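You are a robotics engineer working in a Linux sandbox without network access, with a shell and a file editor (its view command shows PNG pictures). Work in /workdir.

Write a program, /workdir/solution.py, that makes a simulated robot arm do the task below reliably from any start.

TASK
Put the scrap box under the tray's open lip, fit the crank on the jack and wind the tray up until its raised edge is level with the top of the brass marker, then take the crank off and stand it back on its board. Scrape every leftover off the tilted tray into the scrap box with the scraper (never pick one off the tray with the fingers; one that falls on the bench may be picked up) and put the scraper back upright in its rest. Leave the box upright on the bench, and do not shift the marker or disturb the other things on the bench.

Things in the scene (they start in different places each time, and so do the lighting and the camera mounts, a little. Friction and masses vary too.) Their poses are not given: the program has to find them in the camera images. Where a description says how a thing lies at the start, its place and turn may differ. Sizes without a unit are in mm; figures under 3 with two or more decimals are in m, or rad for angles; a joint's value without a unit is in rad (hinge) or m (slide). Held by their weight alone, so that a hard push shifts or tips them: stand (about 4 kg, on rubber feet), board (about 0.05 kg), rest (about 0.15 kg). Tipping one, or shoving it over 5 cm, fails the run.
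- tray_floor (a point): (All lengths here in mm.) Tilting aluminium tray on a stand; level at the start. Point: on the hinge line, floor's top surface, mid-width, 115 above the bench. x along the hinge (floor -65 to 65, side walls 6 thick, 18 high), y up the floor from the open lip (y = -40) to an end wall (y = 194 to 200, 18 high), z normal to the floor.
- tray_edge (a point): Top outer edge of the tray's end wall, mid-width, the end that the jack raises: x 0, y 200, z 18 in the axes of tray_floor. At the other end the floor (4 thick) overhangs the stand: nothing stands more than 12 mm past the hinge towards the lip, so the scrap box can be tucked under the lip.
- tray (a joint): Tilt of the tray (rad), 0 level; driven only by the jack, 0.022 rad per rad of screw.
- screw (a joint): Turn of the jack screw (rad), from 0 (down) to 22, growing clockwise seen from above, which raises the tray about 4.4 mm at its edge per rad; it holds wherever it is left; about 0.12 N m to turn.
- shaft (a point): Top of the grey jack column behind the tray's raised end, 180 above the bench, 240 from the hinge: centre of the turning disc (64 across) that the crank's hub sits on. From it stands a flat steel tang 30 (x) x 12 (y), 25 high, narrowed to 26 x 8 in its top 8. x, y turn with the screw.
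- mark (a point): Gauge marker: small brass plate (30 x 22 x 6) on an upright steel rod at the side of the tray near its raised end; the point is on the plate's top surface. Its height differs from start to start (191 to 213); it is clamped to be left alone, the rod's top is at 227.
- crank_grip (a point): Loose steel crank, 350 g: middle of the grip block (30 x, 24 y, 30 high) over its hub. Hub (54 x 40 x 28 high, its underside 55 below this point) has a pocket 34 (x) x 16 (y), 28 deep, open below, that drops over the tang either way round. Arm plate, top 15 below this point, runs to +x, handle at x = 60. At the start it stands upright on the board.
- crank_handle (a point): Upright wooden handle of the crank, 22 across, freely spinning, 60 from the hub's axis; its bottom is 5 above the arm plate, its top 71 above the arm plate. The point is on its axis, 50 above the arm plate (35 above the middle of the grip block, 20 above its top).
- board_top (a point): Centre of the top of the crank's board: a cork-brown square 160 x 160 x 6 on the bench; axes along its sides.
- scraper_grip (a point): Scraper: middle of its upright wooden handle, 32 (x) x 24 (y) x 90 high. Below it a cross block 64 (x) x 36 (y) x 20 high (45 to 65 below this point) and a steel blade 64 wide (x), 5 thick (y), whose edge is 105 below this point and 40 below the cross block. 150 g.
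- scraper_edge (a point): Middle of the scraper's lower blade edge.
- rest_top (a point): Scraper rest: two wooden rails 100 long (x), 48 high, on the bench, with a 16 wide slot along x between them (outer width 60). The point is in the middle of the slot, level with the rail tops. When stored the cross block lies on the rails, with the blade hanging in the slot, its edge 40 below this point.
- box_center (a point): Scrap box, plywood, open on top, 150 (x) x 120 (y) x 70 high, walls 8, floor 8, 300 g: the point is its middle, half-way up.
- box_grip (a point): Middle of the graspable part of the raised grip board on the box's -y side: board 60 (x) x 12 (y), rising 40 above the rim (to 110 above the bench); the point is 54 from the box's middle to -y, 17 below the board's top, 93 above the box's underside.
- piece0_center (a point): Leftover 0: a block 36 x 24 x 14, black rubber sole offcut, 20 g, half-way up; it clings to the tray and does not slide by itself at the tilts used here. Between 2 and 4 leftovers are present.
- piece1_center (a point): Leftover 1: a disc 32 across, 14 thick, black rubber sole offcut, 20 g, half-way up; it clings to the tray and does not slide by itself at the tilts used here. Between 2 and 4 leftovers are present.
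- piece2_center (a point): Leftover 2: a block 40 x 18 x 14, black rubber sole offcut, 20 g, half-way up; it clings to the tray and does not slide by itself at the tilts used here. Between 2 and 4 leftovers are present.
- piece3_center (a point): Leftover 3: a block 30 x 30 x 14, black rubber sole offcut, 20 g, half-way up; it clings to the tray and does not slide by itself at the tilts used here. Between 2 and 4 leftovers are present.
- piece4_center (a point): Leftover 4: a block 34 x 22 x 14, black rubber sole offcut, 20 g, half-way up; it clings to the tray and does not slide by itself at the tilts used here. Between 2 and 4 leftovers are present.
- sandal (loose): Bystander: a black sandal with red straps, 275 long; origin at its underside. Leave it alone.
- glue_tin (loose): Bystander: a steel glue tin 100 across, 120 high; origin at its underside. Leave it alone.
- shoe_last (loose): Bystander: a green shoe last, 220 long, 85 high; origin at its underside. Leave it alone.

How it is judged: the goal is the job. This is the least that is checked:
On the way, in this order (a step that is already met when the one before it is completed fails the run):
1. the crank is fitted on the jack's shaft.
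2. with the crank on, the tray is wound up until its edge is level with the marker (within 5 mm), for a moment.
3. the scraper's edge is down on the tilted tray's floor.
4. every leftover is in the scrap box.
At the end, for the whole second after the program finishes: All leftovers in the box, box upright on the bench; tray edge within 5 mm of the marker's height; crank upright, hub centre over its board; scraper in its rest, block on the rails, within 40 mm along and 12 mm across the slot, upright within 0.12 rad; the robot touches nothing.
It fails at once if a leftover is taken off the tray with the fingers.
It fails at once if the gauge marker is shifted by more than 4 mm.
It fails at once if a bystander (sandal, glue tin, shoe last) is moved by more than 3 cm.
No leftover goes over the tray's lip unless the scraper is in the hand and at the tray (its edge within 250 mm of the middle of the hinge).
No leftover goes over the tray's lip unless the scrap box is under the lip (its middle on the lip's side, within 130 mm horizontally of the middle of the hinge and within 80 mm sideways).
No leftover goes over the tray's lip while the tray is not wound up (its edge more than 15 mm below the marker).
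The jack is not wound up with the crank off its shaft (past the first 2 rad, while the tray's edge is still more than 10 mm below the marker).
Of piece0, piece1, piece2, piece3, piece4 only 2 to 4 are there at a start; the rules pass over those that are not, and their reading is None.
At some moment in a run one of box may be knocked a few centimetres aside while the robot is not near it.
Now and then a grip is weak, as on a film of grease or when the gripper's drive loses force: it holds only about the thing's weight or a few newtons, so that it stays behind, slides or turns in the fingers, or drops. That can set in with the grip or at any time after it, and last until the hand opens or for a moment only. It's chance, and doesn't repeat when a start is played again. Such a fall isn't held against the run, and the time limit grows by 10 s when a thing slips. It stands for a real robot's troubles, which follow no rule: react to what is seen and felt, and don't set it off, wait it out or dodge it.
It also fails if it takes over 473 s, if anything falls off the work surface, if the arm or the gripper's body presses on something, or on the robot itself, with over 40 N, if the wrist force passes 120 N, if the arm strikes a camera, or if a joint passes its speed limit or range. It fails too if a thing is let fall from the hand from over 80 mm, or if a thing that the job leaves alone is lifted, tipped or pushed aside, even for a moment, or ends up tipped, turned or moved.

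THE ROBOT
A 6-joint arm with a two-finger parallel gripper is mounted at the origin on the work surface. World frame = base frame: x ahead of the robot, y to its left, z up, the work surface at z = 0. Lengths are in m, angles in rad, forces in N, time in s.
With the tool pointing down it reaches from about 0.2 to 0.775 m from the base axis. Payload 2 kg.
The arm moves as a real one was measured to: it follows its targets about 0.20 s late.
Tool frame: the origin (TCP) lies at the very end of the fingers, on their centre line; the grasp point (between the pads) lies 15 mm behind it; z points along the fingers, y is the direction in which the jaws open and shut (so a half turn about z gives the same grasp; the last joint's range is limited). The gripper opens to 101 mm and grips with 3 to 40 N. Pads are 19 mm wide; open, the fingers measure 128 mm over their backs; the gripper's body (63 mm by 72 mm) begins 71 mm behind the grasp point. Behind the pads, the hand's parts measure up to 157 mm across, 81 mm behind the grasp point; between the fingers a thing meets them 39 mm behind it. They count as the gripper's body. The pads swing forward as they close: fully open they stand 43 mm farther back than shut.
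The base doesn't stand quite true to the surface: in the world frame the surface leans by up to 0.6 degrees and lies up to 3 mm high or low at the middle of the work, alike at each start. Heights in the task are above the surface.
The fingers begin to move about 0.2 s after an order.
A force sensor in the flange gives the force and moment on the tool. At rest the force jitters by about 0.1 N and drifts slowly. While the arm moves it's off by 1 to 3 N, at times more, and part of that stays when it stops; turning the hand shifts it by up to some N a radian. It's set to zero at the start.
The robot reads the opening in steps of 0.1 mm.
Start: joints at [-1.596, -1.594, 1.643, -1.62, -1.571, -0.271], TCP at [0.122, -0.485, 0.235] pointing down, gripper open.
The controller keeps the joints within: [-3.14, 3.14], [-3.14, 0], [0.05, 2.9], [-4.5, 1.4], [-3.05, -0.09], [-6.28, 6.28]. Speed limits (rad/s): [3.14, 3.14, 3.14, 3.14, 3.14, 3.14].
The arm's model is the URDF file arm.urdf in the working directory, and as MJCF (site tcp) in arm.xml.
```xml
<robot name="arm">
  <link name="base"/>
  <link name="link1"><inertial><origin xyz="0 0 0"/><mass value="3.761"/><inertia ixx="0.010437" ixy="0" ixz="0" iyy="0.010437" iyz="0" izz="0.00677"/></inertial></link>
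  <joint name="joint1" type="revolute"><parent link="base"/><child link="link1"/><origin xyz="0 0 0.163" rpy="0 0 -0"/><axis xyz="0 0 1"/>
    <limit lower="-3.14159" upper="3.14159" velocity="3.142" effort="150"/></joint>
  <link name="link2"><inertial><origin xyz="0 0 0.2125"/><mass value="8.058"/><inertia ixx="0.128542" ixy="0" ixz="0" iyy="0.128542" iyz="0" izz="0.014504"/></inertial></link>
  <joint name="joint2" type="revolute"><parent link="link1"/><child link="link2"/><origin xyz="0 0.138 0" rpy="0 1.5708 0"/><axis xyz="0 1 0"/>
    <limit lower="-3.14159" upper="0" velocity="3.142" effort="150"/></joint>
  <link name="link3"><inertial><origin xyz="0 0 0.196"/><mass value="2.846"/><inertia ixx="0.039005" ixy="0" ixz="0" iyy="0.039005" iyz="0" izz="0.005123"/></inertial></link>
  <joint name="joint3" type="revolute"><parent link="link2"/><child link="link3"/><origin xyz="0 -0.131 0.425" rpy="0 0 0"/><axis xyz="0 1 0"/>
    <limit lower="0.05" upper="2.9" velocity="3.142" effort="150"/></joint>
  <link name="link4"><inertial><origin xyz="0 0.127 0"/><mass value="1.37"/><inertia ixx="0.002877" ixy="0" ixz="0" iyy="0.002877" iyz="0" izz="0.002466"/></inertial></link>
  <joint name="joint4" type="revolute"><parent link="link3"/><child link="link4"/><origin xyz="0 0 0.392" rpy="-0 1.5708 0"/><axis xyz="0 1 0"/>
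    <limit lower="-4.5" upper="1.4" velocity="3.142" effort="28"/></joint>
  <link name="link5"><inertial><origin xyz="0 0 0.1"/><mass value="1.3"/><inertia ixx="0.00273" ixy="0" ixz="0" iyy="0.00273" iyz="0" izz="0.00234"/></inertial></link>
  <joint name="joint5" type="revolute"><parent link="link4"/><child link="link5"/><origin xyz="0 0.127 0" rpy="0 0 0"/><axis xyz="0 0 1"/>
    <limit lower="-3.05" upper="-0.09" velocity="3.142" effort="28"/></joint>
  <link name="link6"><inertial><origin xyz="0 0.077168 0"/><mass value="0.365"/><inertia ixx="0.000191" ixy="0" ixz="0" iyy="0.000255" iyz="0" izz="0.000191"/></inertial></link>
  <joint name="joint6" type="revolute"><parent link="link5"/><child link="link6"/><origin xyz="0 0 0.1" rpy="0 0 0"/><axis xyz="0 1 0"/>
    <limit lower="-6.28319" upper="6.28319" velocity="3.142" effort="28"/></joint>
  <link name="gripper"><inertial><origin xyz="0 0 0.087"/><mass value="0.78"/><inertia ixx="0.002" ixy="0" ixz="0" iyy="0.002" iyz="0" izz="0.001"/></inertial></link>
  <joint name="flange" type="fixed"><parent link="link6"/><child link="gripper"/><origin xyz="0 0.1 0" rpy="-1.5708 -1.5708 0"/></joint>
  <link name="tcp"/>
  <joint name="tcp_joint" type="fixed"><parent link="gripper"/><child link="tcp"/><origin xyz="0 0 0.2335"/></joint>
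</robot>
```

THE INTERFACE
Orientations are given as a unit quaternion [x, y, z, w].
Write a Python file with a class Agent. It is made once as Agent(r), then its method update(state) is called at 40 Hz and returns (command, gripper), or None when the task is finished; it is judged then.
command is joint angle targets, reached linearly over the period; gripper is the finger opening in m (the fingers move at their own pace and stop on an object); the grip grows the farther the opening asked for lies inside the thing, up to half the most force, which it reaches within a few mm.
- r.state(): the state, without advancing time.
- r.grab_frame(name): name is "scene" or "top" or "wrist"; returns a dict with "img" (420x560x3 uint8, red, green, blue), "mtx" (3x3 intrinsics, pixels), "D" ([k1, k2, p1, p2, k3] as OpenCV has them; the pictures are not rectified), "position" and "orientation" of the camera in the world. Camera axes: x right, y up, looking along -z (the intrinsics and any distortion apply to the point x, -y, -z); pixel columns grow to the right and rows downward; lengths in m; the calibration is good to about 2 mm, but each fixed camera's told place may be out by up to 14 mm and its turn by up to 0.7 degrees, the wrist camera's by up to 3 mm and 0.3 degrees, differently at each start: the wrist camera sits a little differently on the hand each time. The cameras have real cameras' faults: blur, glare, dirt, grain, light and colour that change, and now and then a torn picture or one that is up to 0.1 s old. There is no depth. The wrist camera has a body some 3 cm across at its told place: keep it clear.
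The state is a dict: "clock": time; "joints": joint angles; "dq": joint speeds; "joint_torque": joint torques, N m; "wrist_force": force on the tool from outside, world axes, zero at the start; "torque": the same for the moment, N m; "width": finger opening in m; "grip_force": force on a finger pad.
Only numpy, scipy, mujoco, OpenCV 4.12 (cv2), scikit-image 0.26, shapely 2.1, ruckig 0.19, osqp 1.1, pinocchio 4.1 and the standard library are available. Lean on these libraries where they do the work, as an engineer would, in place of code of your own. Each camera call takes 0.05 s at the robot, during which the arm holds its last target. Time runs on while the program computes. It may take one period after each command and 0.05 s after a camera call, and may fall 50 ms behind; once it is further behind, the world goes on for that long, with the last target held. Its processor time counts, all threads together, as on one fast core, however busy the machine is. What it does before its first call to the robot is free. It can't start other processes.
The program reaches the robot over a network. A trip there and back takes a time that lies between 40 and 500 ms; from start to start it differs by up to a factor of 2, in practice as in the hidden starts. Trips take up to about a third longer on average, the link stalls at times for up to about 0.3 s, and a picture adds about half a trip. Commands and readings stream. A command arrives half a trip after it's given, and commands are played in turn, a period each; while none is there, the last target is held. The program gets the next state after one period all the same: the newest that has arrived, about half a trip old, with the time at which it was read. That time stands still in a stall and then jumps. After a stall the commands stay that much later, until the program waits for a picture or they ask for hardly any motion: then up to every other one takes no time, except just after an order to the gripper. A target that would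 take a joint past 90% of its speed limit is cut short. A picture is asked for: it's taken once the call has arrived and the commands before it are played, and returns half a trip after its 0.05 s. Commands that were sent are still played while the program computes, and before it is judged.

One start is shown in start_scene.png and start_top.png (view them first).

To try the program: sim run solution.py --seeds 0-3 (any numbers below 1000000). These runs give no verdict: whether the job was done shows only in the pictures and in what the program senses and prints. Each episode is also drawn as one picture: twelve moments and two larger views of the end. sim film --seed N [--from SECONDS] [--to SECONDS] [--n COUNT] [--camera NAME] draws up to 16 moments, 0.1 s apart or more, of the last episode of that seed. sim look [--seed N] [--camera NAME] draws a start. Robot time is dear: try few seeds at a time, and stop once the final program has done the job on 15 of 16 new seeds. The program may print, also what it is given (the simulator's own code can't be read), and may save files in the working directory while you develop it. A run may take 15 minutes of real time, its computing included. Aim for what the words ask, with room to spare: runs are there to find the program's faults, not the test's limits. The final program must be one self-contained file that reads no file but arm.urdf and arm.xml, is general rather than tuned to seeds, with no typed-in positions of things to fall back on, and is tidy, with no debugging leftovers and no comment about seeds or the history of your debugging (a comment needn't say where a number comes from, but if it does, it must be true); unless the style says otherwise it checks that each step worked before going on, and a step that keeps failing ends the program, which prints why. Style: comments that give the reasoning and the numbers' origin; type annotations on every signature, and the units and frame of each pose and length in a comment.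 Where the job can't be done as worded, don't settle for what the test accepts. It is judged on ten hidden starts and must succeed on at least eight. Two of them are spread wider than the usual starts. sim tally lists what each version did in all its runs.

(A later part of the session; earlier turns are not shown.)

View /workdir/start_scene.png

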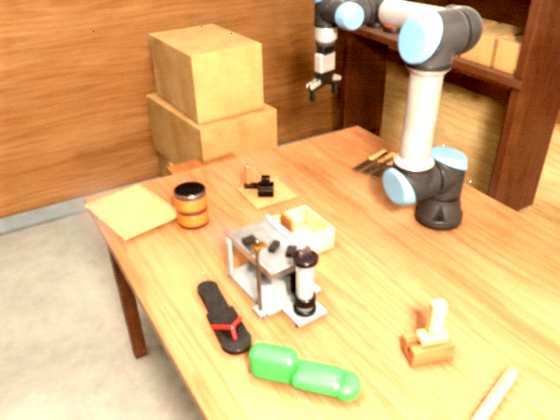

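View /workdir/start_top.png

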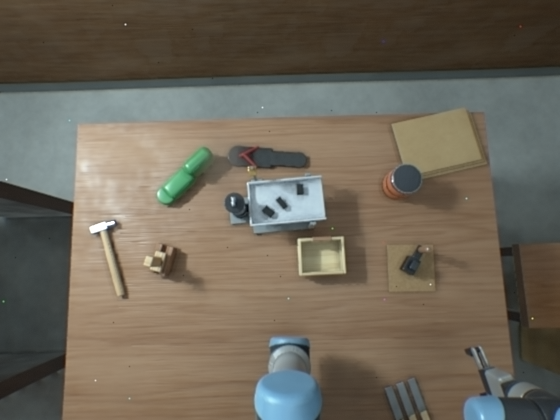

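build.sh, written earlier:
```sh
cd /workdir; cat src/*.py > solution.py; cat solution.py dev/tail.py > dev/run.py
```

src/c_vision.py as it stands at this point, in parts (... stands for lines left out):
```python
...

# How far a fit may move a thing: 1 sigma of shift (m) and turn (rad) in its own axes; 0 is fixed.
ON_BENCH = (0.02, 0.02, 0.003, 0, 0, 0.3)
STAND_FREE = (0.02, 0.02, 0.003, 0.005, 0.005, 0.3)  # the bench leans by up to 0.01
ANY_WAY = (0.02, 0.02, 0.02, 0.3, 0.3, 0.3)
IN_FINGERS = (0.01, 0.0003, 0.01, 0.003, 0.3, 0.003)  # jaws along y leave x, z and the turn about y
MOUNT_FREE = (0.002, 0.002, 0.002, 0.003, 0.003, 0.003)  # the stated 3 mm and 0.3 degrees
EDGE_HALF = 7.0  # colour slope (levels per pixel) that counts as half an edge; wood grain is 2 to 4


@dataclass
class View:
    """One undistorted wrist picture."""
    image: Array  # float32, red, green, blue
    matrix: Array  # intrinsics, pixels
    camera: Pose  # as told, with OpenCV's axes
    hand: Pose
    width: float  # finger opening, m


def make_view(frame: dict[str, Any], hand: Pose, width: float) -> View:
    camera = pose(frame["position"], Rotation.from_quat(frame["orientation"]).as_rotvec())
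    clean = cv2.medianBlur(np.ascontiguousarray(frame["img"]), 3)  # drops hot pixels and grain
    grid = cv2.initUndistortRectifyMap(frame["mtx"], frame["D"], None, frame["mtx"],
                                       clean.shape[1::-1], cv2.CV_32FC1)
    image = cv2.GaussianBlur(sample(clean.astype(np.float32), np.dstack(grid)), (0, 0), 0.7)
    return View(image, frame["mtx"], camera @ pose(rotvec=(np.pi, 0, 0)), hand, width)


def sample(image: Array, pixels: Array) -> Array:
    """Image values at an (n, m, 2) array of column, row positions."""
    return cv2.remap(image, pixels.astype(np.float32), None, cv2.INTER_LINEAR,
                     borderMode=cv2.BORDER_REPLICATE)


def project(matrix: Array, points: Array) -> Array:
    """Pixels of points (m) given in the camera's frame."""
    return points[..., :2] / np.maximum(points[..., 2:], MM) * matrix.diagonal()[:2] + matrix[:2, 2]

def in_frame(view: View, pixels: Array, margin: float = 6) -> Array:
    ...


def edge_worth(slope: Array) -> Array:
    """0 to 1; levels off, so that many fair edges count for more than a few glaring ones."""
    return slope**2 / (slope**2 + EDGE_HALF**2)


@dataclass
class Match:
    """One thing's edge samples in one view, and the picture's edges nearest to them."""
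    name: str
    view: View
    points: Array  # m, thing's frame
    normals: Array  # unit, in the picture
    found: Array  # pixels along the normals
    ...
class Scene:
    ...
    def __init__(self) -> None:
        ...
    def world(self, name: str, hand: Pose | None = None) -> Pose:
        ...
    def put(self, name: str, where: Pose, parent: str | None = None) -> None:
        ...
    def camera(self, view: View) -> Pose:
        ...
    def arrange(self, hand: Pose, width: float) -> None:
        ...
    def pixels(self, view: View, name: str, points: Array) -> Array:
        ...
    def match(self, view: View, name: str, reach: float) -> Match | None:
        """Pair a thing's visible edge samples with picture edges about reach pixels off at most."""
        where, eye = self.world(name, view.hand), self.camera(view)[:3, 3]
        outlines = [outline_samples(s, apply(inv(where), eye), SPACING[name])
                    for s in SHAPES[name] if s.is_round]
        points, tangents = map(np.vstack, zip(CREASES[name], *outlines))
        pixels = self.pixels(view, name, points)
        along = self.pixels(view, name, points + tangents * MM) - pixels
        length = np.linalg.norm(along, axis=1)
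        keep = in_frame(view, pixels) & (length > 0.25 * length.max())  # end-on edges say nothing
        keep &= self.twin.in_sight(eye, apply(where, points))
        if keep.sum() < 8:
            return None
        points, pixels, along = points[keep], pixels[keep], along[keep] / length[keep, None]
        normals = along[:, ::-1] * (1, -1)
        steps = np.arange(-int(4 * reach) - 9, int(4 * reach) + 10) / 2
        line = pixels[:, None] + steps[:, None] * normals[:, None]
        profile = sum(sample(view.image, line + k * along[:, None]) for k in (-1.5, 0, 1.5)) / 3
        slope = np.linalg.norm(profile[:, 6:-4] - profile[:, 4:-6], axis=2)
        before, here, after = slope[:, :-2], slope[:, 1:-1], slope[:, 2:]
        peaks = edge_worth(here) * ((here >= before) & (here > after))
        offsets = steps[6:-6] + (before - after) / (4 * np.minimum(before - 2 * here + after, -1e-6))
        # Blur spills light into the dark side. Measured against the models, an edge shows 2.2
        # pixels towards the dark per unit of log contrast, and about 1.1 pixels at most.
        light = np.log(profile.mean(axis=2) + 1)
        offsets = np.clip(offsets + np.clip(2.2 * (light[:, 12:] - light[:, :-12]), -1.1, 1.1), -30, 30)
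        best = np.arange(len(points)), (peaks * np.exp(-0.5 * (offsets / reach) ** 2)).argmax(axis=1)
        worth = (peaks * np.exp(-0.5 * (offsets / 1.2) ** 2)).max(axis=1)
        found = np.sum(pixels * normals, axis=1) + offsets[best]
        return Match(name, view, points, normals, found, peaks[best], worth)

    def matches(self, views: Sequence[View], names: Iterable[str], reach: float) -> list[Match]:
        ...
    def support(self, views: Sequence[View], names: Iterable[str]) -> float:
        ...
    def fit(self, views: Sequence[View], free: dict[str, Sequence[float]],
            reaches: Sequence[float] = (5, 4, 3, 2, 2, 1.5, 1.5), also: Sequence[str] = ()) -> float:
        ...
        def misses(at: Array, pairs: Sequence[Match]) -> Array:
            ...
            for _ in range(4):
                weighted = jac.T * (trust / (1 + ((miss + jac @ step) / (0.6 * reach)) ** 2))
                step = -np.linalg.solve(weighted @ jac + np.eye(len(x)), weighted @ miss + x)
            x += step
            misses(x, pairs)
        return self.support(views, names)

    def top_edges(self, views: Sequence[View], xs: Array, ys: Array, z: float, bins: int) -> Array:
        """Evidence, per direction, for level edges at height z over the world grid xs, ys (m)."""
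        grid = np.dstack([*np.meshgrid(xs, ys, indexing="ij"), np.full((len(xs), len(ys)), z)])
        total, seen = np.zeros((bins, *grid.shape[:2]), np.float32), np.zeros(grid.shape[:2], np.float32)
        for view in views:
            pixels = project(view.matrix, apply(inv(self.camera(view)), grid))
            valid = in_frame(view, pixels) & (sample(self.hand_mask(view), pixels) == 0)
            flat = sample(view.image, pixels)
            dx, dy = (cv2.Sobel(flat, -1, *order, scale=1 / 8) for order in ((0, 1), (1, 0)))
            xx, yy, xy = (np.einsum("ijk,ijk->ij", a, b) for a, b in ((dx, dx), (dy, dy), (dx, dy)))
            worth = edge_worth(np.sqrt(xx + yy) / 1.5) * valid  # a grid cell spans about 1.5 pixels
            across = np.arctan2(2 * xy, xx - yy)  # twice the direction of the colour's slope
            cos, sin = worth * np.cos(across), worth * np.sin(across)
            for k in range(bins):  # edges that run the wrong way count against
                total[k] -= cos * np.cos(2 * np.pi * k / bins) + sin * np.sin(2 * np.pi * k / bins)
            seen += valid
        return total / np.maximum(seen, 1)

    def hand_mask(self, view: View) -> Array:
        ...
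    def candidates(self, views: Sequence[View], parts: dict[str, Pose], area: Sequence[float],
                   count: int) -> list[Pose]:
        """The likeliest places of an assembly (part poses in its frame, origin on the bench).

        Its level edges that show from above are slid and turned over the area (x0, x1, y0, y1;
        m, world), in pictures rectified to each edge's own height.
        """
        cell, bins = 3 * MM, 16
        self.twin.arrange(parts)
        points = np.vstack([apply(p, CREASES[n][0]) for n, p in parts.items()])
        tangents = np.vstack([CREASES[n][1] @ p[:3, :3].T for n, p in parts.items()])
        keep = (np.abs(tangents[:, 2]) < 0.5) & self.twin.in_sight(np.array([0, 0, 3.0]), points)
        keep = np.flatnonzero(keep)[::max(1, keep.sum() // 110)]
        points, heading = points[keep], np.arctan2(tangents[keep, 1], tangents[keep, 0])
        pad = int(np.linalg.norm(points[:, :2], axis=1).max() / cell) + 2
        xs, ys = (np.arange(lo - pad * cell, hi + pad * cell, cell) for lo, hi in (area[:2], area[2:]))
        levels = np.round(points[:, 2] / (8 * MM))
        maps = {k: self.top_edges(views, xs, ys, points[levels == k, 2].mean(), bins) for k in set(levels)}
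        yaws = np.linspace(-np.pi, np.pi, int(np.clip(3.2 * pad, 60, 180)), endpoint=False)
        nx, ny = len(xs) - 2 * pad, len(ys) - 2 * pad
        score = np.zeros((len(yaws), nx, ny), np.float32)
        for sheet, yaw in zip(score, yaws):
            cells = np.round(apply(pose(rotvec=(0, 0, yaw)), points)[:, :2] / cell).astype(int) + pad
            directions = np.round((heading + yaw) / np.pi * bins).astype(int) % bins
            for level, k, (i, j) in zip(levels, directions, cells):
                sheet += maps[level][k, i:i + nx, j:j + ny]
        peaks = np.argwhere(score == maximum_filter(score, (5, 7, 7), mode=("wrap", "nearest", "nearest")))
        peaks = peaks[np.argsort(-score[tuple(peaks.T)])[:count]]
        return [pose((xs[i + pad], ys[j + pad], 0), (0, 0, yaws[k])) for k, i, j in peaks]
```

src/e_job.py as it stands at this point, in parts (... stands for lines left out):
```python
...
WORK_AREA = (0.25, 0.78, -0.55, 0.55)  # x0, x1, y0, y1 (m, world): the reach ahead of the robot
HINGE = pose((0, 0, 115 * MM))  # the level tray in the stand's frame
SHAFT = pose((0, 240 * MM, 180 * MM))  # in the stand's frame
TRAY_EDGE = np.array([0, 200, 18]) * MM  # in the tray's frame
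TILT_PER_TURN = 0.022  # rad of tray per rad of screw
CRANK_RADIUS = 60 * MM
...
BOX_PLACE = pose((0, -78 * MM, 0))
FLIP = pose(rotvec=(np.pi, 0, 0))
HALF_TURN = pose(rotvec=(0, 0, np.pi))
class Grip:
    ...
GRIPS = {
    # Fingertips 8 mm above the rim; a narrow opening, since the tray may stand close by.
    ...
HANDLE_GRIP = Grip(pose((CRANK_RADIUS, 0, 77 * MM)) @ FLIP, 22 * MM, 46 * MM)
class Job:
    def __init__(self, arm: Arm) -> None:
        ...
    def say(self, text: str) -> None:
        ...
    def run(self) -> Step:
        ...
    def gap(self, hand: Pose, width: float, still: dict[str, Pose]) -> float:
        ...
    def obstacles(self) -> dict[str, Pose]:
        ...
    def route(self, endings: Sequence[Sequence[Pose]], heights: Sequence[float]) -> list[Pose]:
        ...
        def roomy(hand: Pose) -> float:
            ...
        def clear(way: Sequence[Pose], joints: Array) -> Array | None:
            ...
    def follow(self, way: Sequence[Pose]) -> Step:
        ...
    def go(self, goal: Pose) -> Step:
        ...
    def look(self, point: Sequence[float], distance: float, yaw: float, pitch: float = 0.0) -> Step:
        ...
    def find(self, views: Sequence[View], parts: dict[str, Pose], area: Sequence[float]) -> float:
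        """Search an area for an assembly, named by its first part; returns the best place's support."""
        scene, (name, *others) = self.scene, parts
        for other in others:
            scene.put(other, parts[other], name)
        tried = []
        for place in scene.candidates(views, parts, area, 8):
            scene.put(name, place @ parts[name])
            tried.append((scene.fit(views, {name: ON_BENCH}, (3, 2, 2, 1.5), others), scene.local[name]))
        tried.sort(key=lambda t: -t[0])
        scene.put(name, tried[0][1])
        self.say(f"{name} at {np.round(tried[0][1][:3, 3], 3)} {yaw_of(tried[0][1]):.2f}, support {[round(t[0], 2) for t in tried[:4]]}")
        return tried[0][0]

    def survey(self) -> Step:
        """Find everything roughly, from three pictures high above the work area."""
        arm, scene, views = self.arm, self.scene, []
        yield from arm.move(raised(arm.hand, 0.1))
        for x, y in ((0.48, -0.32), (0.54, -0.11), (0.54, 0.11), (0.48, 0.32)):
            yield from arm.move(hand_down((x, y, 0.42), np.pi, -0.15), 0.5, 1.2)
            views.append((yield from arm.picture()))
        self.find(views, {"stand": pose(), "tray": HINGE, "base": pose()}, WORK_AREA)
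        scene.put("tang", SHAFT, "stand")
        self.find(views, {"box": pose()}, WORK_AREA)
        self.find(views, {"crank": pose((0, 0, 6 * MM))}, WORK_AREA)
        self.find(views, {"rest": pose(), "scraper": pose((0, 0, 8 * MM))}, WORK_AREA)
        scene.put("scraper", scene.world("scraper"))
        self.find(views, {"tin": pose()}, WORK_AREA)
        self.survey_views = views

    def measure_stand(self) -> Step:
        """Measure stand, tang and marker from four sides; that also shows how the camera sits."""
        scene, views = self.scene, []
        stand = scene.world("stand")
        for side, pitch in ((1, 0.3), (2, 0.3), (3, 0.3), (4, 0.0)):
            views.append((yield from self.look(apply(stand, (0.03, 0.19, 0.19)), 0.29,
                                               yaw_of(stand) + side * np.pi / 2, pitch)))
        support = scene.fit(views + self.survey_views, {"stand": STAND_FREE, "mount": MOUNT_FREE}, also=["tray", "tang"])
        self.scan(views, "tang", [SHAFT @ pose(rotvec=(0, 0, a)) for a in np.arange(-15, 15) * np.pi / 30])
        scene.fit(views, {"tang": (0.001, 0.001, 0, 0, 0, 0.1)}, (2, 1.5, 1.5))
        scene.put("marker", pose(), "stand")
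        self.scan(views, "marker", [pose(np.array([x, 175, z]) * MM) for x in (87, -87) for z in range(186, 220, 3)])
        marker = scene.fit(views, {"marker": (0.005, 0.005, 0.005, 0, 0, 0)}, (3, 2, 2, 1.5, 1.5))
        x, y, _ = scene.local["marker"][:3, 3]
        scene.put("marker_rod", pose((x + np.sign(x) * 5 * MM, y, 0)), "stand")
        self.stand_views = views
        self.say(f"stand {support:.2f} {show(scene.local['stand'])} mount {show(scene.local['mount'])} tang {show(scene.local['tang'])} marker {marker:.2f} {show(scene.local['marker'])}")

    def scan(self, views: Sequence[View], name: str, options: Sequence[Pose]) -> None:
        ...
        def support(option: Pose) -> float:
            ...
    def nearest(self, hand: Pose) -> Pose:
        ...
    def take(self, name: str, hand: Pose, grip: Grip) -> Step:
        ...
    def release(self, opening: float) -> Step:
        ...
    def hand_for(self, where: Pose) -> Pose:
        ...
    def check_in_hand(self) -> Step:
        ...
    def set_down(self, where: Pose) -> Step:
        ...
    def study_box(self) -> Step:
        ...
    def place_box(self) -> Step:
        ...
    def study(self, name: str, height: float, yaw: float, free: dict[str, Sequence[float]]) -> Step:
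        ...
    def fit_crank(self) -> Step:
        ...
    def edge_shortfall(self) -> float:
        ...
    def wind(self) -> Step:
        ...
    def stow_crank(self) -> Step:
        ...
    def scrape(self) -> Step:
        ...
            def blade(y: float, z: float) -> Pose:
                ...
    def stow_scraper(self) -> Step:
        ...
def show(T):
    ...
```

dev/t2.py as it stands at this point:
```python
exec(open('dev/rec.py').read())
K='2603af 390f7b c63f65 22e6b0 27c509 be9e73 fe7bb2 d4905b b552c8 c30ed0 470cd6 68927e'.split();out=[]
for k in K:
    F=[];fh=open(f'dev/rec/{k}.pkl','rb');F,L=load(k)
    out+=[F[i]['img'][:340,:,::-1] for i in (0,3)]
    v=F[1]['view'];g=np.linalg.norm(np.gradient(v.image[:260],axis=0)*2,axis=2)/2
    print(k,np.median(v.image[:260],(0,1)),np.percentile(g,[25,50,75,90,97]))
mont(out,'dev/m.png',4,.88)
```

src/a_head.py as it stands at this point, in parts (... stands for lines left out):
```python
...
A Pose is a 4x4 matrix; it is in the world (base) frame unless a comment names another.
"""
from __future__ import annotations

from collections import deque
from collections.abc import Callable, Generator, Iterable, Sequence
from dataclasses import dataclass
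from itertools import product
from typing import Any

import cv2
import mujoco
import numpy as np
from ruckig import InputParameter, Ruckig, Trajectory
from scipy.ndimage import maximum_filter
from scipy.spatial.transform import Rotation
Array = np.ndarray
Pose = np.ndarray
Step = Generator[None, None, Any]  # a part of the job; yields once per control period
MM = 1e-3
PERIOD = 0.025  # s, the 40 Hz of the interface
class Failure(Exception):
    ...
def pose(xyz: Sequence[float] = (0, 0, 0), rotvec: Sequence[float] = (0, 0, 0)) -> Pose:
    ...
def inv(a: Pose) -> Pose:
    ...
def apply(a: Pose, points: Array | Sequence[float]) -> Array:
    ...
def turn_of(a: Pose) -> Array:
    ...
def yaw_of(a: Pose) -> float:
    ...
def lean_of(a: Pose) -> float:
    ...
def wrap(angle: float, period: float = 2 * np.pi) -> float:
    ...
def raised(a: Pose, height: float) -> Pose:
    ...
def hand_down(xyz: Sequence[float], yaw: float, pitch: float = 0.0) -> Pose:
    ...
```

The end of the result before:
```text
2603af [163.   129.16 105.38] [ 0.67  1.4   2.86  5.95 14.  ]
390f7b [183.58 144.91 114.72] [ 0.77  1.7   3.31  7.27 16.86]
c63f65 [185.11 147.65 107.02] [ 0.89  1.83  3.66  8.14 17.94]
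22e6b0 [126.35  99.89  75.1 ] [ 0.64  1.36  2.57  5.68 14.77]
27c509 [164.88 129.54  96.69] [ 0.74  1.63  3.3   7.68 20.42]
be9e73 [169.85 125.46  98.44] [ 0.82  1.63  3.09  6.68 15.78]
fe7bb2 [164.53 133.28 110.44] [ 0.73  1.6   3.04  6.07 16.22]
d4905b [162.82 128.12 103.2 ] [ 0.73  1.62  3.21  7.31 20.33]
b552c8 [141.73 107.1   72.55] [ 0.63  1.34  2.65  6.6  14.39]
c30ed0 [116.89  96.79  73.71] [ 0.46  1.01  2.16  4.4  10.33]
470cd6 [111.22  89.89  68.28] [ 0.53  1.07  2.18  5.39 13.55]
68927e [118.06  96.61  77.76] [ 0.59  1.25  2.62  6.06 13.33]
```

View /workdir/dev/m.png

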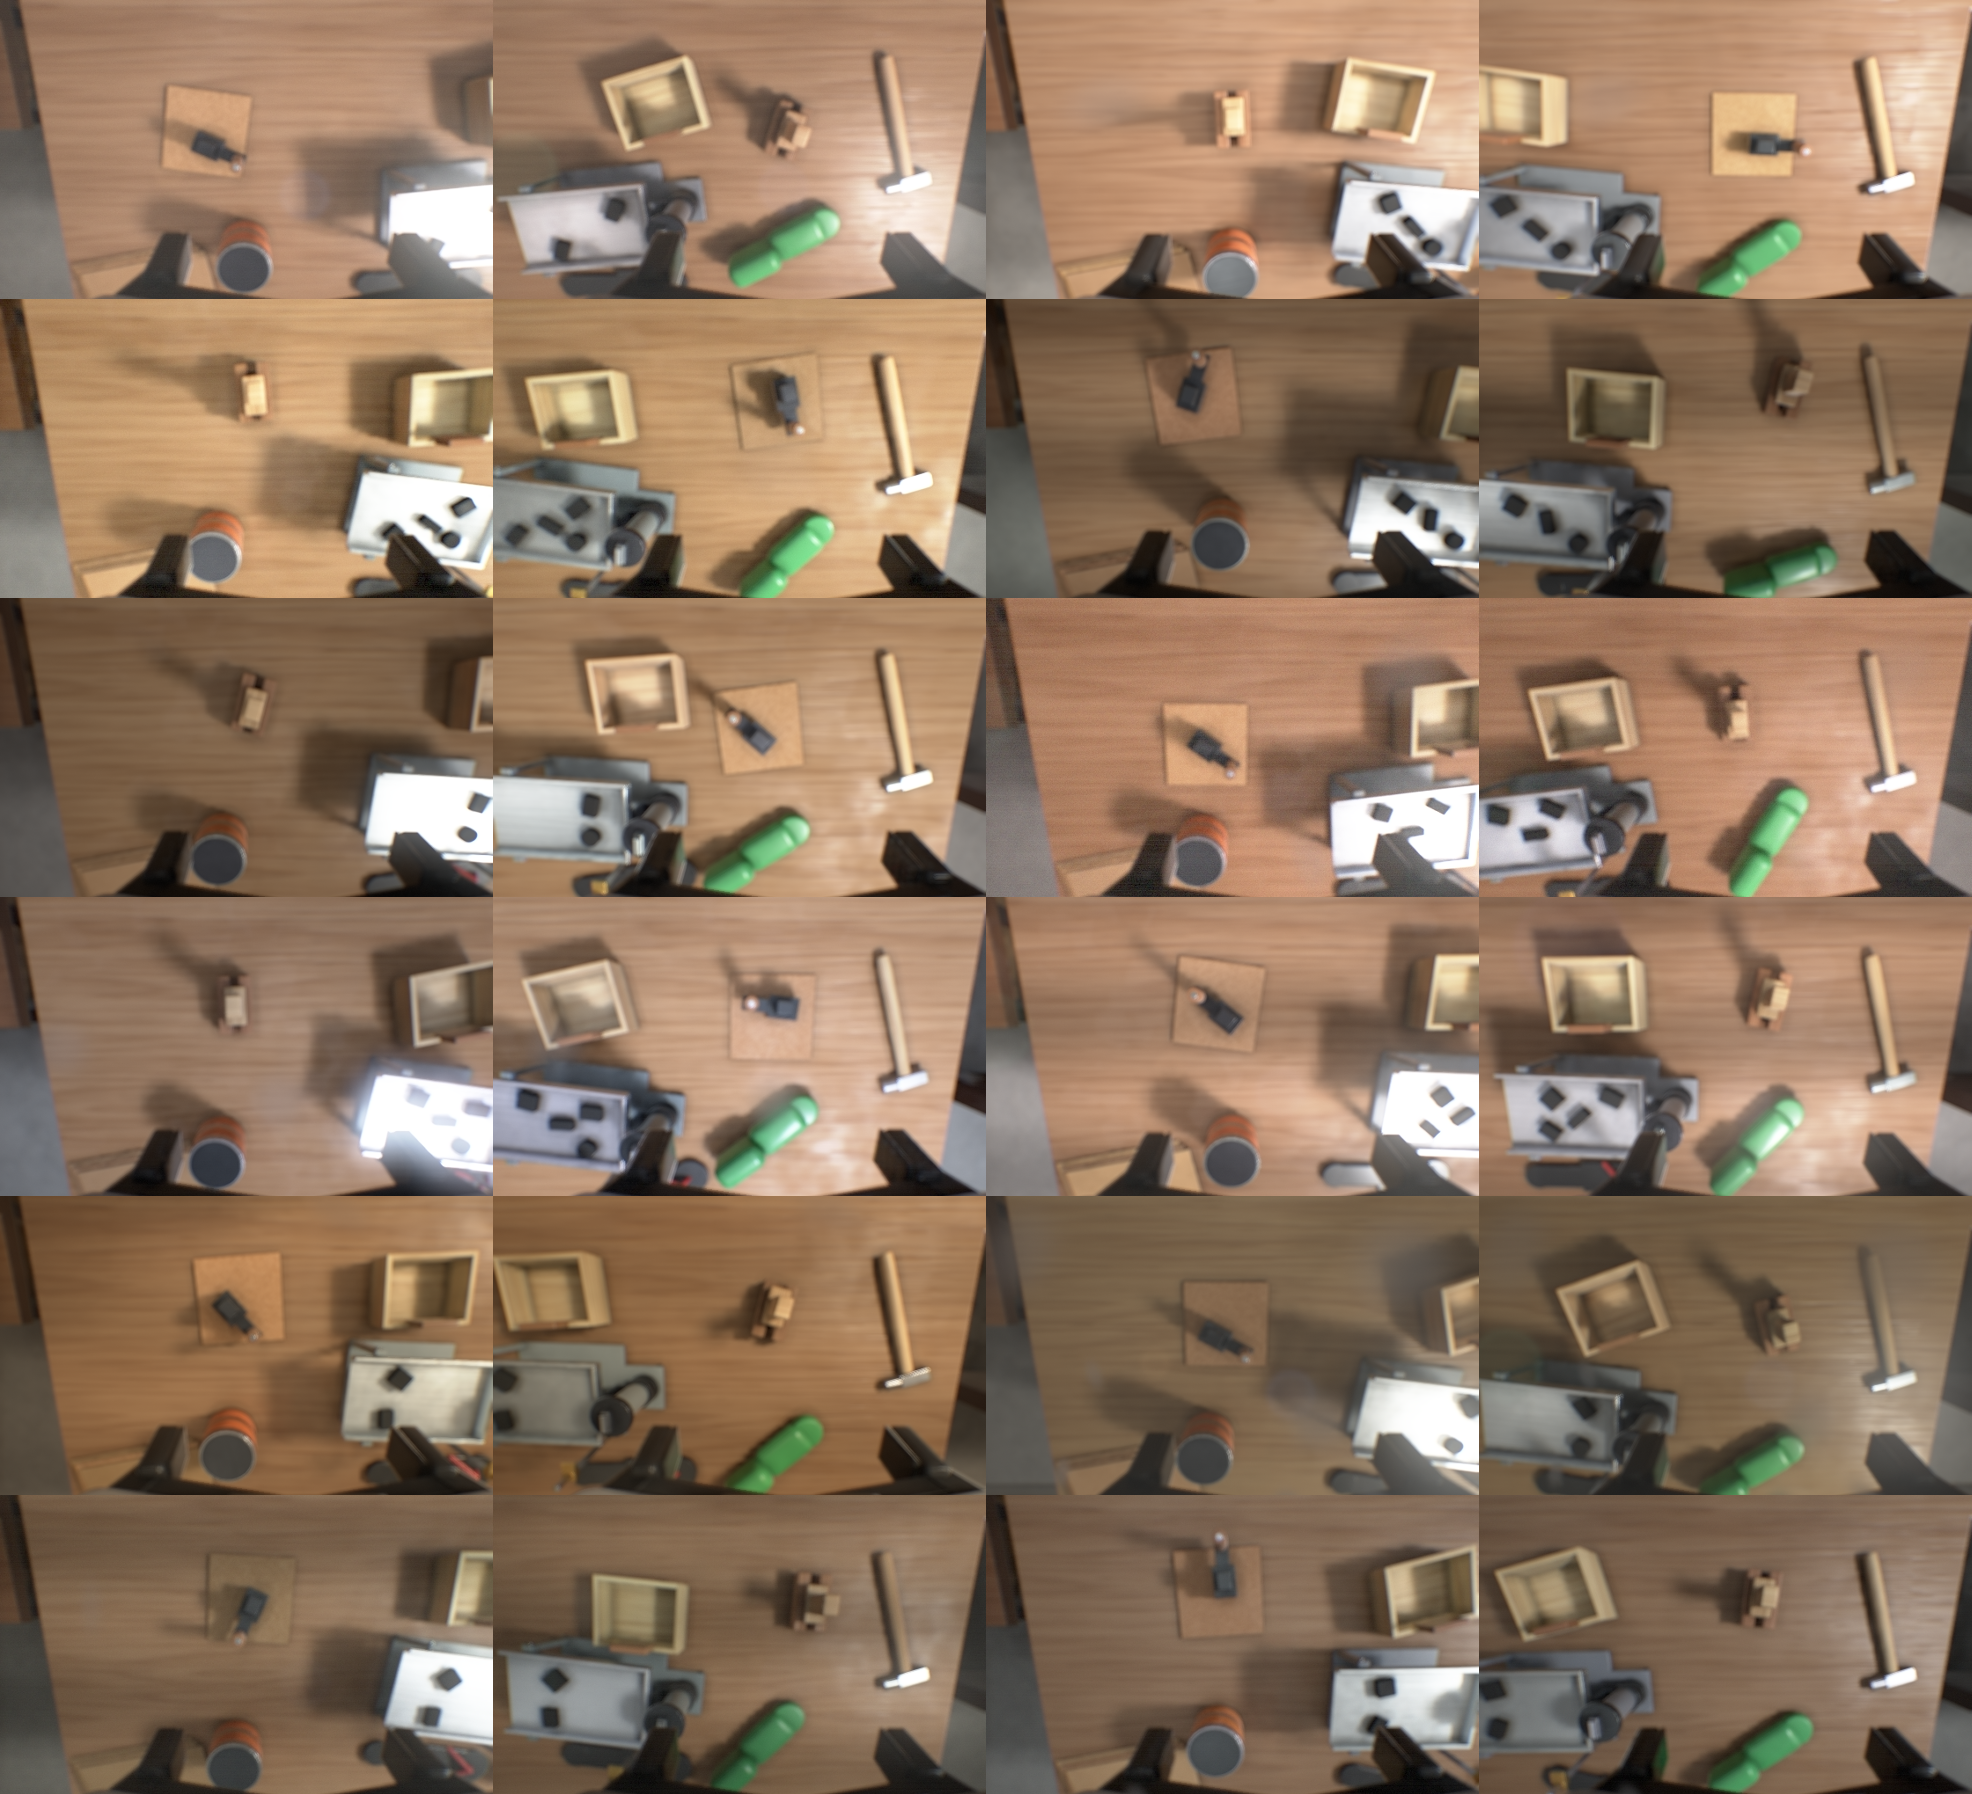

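```bash
cd /workdir; python - <<'E'
p='src/c_vision.py';s=open(p).read()
s=s.replace('''EDGE_HALF = 7.0  # colour slope (levels per pixel) that counts as half an edge; wood grain is 2 to 4''','''EDGE_HALF = 4.0  # slope per pixel that counts as half an edge; the wood's grain has about 1''')
s=s.replace('''    image: Array  # float32, red, green, blue
''','''    image: Array  # float32, red, green, blue
    tones: Array  # the colours, mixed and scaled so that the background's slopes are about 1
''')
a=s.index('    clean = cv2.medianBlur');b=s.index('def sample')
s=s[:a]+'''    clean = cv2.medianBlur(np.ascontiguousarray(frame["img"]), 3)  # drops hot pixels and grain
    grid = cv2.initUndistortRectifyMap(frame["mtx"], frame["D"], None, frame["mtx"],
                                       clean.shape[1::-1], cv2.CV_32FC1)
    image = cv2.GaussianBlur(sample(clean.astype(np.float32), np.dstack(grid)), (0, 0), 0.8)
    # Grain and shadows change brightness, materials change hue too. Whitening the slopes of the
    # picture's plain parts (above the hand) brings out the latter, whatever the light.
    tones = np.log(image + 60)
    top = tones[:len(tones) * 2 // 3]
    slopes = np.vstack([(top[2::4, ::4][:69] - top[:-2:4, ::4][:69]).reshape(-1, 3),
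                        (top[::4, 2::4][:, :139] - top[::4, :-2:4][:, :139]).reshape(-1, 3)]) / 2
    size = np.linalg.norm(slopes, axis=1)
    spread, axes = np.linalg.eigh(np.cov(slopes[size < np.percentile(size, 85)].T))
    tones = tones @ (axes / np.sqrt(spread + WH * spread.max())).astype(np.float32)
    return View(image, tones, frame["mtx"], camera @ pose(rotvec=(np.pi, 0, 0)), hand, width)


'''+s[b:]
s=s.replace("@dataclass\nclass View","WH = 0.04\n@dataclass\nclass View")
s=s.replace("profile = sum(sample(view.image,","profile = sum(sample(view.tones,").replace("np.log(profile.mean(axis=2) + 1)","np.log(sample(view.image, line).mean(axis=2) + 1)").replace("flat = sample(view.image","flat = sample(view.tones")
s=s.replace('''    def top_edges''','''    def greyness(self, views: Sequence[View], name: str) -> float:
        """1 if a metal thing's faces are where the pictures are grey, 0 if they are like the wood."""
        def redness(colours: Array) -> Array:
            return (colours[..., 0] - colours[..., 2]) / (colours[..., 0] + colours[..., 2] + 1)

        spots, shares = GREY_SPOTS[name], []
        for view in views:
            pixels = self.pixels(view, name, spots)
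            if (seen := in_frame(view, pixels)).any():
                wood = np.percentile(redness(view.image[:280:8, ::8]), 70)
                shares.append(np.clip(1.3 - redness(sample(view.image, pixels[None, seen]))[0] / wood, 0, 1))
        return float(np.concatenate(shares).mean()) if shares else 0.0

    def top_edges''')
s=s.replace("WH = 0.04\n",'''WH = 0.04
# Points (m, thing's frame) on or in the grey parts of the metal things.
GREY_SPOTS = {
    "tray": np.array(list(product((-50, 0, 50), (-25, 30, 90, 180), (0,)))) * MM,
    "crank": np.array([*product((-18, 0, 18), (-10, 10), (30,)), (36, 0, 38), (0, 0, 62)]) * MM,
}
''')
open(p,'w').write(s)
p='src/e_job.py';s=open(p).read()
a=s.index('        for other in others:');b=s.index('        tried.sort')
s=s[:a]+'''        known = {n: where for n, where in self.obstacles().items() if n not in parts}
        for other in others:
            scene.put(other, parts[other], name)
        tried = [(0.0, np.eye(4))]
        for place in scene.candidates(views, parts, area, known, 10):
            scene.put(name, place @ parts[name])
            support = scene.fit(views, {name: ON_BENCH}, (3, 2, 2, 1.5), others)
            support *= np.prod([scene.greyness(views, n) for n in parts if n in GREY_SPOTS])
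            tried.append((support, scene.local[name]))
'''+s[b:]
s=s.replace("[round(t[0], 2) for","[round(float(t[0]), 2) for")
a=s.index('        self.find(views, {"stand"');b=s.index('    def measure_stand')
s=s[:a]+'''        self.find_all(views)

    def find_all(self, views: Sequence[View]) -> None:
        scene = self.scene
        self.find(views, {"stand": pose(), "tray": HINGE, "base": pose()}, WORK_AREA)
        scene.put("tang", SHAFT, "stand")
        self.find(views, {"box": pose()}, WORK_AREA)
        self.find(views, {"tin": pose()}, WORK_AREA)
        self.find(views, {"rest": pose(), "scraper": pose((0, 0, 8 * MM))}, WORK_AREA)
        scene.put("scraper", scene.world("scraper"))
        self.find(views, {"crank": pose((0, 0, 6 * MM))}, WORK_AREA)
        self.survey_views = views

'''+s[b:]
open(p,'w').write(s)
p='src/c_vision.py';s=open(p).read()
s=s.replace("                   count: int) -> list[Pose]:","                   known: dict[str, Pose], count: int) -> list[Pose]:")
a=s.index("        peaks = peaks[np.argsort")
s=s[:a]+'''        places = (pose((xs[i + pad], ys[j + pad], 0), (0, 0, yaws[k]))
                  for k, i, j in peaks[np.argsort(-score[tuple(peaks.T)])[:200]])
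        vacant = (at for at in places if clearance({n: at @ p for n, p in parts.items()}, known) > -3 * MM)
        return list(islice(vacant, count))


'''
open(p,'w').write(s)
E
sed -i 's/from itertools import product/from itertools import islice, product/' src/a_head.py; sh dev/build.sh
cat > dev/t3.py <<'E'
exec(open('dev/rec.py').read())
from multiprocessing import Pool
K=sys.argv[1:] or '2603af 390f7b c63f65 22e6b0 27c509 be9e73 fe7bb2 d4905b b552c8 c30ed0 470cd6 68927e'.split()
class A: state={'clock':0}
def one(k):
    F,L=load(k);j=Job(A());T=[k];j.say=T.append;V=[f['view'] for f in F[:4]];t=time.time();j.find_all(V);T.append(str(time.time()-t))
    return '\n'.join(T),[overlay(j.scene,V[i],[n for n in j.scene.local if n in SHAPES],.88)[:300] for i in (0,3)]
R=Pool(4).map(one,K);print('\n'.join(r[0] for r in R));mont(sum((r[1] for r in R),[]),'dev/m.png',4)
E
OMP_NUM_THREADS=1 python dev/t3.py
```

View /workdir/dev/m.png

```text
2603af
stand at [ 0.62 -0.06 -0.  ] 0.10, support [0.51, 0.28, 0.27, 0.26]
box at [0.41 0.15 0.  ] 1.84, support [0.49, 0.46, 0.25, 0.25]
tin at [ 0.69 -0.35 -0.  ] 1.78, support [0.53, 0.53, 0.53, 0.53]
rest at [ 0.48 -0.4  -0.  ] 1.29, support [0.26, 0.25, 0.24, 0.24]
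crank at [0.65 0.43 0.01] -1.25, support [0.34, 0.27, 0.23, 0.23]
8.30465817451477
390f7b
stand at [ 0.61 -0.12 -0.  ] -0.10, support [0.52, 0.31, 0.2, 0.09]
box at [ 0.41 -0.09  0.  ] 1.42, support [0.46, 0.39, 0.28, 0.27]
tin at [ 0.71 -0.35 -0.  ] 2.30, support [0.51, 0.51, 0.51, 0.51]
rest at [ 0.43 -0.34 -0.  ] 0.04, support [0.35, 0.35, 0.28, 0.26]
crank at [0.48 0.37 0.  ] 1.53, support [0.59, 0.35, 0.34, 0.27]
8.989122867584229
c63f65
stand at [ 0.59 -0.12 -0.  ] -0.14, support [0.52, 0.32, 0.3, 0.08]
box at [0.42 0.01 0.  ] 1.65, support [0.39, 0.34, 0.28, 0.28]
tin at [ 0.68 -0.41 -0.  ] -0.42, support [0.57, 0.57, 0.56, 0.56]
rest at [ 0.4  -0.33 -0.  ] -3.05, support [0.32, 0.31, 0.28, 0.27]
crank at [0.39 0.38 0.  ] 0.19, support [0.55, 0.19, 0.19, 0.16]
9.342978954315186
22e6b0
stand at [ 0.6 -0.1  0. ] -0.08, support [0.53, 0.32, 0.31, 0.3]
box at [0.42 0.1  0.  ] 1.47, support [0.5, 0.44, 0.29, 0.24]
tin at [ 0.65 -0.37  0.  ] 0.31, support [0.57, 0.57, 0.57, 0.57]
rest at [ 0.38  0.41 -0.  ] -0.21, support [0.39, 0.39, 0.22, 0.22]
crank at [ 0.39 -0.42  0.01] 2.81, support [0.49, 0.28, 0.15, 0.13]
9.154430150985718
27c509
stand at [ 0.59 -0.09 -0.  ] -0.06, support [0.53, 0.31, 0.31, 0.29]
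box at [0.4  0.12 0.  ] 1.63, support [0.48, 0.43, 0.32, 0.29]
tin at [ 0.68 -0.4  -0.  ] 2.09, support [0.57, 0.57, 0.56, 0.56]
rest at [ 0.42 -0.33 -0.  ] 2.90, support [0.39, 0.39, 0.26, 0.25]
crank at [0.47 0.33 0.01] -2.27, support [0.52, 0.33, 0.29, 0.23]
8.270091772079468
be9e73
stand at [ 0.64 -0.13 -0.  ] 0.12, support [0.51, 0.3, 0.26, 0.22]
box at [0.44 0.04 0.  ] 1.69, support [0.46, 0.43, 0.31, 0.28]
tin at [ 0.69 -0.41 -0.  ] 1.78, support [0.58, 0.57, 0.57, 0.57]
rest at [0.64 0.39 0.  ] 2.63, support [0.31, 0.3, 0.3, 0.28]
crank at [ 0.49 -0.4   0.01] 0.97, support [0.51, 0.35, 0.29, 0.17]
8.91483473777771
fe7bb2
stand at [ 0.6 -0.1 -0. ] -0.13, support [0.49, 0.29, 0.27, 0.26]
box at [0.41 0.01 0.  ] 1.77, support [0.51, 0.45, 0.29, 0.28]
tin at [ 0.69 -0.4  -0.  ] -0.63, support [0.54, 0.54, 0.54, 0.54]
rest at [ 0.42 -0.36 -0.  ] 0.04, support [0.39, 0.39, 0.28, 0.28]
crank at [0.42 0.37 0.01] -1.65, support [0.47, 0.37, 0.35, 0.35]
9.069218397140503
d4905b
stand at [ 0.59 -0.04  0.  ] -0.03, support [0.5, 0.28, 0.27, 0.24]
box at [0.4  0.07 0.  ] 1.58, support [0.48, 0.42, 0.32, 0.3]
tin at [ 0.69 -0.35 -0.  ] -0.63, support [0.59, 0.59, 0.59, 0.59]
rest at [ 0.4   0.37 -0.  ] -0.20, support [0.47, 0.47, 0.31, 0.31]
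crank at [ 0.44 -0.36  0.01] -2.23, support [0.51, 0.39, 0.34, 0.29]
9.252371072769165
b552c8
stand at [ 0.57 -0.14  0.  ] -0.04, support [0.59, 0.37, 0.34, 0.07]
box at [ 0.39 -0.04  0.  ] 1.62, support [0.52, 0.46, 0.26, 0.26]
tin at [ 0.68 -0.38 -0.  ] 0.52, support [0.57, 0.56, 0.56, 0.56]
rest at [0.68 0.36 0.  ] -0.85, support [0.26, 0.26, 0.26, 0.26]
crank at [ 0.42 -0.38  0.01] 0.79, support [0.52, 0.35, 0.1, 0.09]
7.73212194442749
c30ed0
stand at [ 0.6  -0.09  0.  ] -0.12, support [0.52, 0.29, 0.28, 0.25]
box at [0.42 0.1  0.  ] 1.88, support [0.53, 0.5, 0.32, 0.29]
tin at [ 0.68 -0.4   0.  ] 0.42, support [0.59, 0.59, 0.59, 0.59]
rest at [ 0.45  0.39 -0.  ] -2.90, support [0.36, 0.36, 0.25, 0.24]
crank at [ 0.47 -0.38  0.01] 1.10, support [0.46, 0.27, 0.18, 0.16]
7.593615293502808
470cd6
stand at [ 0.56 -0.06 -0.  ] -0.13, support [0.56, 0.35, 0.31, 0.31]
box at [0.39 0.08 0.  ] 1.56, support [0.44, 0.37, 0.26, 0.26]
tin at [ 0.7  -0.37 -0.  ] 1.68, support [0.51, 0.51, 0.51, 0.51]
rest at [ 0.41  0.43 -0.  ] 3.09, support [0.41, 0.41, 0.29, 0.29]
crank at [ 0.42 -0.33  0.01] -0.42, support [0.52, 0.32, 0.28, 0.28]
8.312766075134277
68927e
stand at [ 0.59 -0.13  0.  ] 0.02, support [0.53, 0.32, 0.32, 0.28]
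box at [ 0.4 -0.   0. ] 1.82, support [0.43, 0.41, 0.27, 0.25]
tin at [ 0.67 -0.38 -0.  ] -2.52, support [0.53, 0.53, 0.53, 0.53]
rest at [ 0.41  0.36 -0.  ] -0.11, support [0.41, 0.41, 0.27, 0.26]
crank at [ 0.38 -0.36  0.01] -3.06, support [0.53, 0.36, 0.25, 0.18]
8.614309787750244
```

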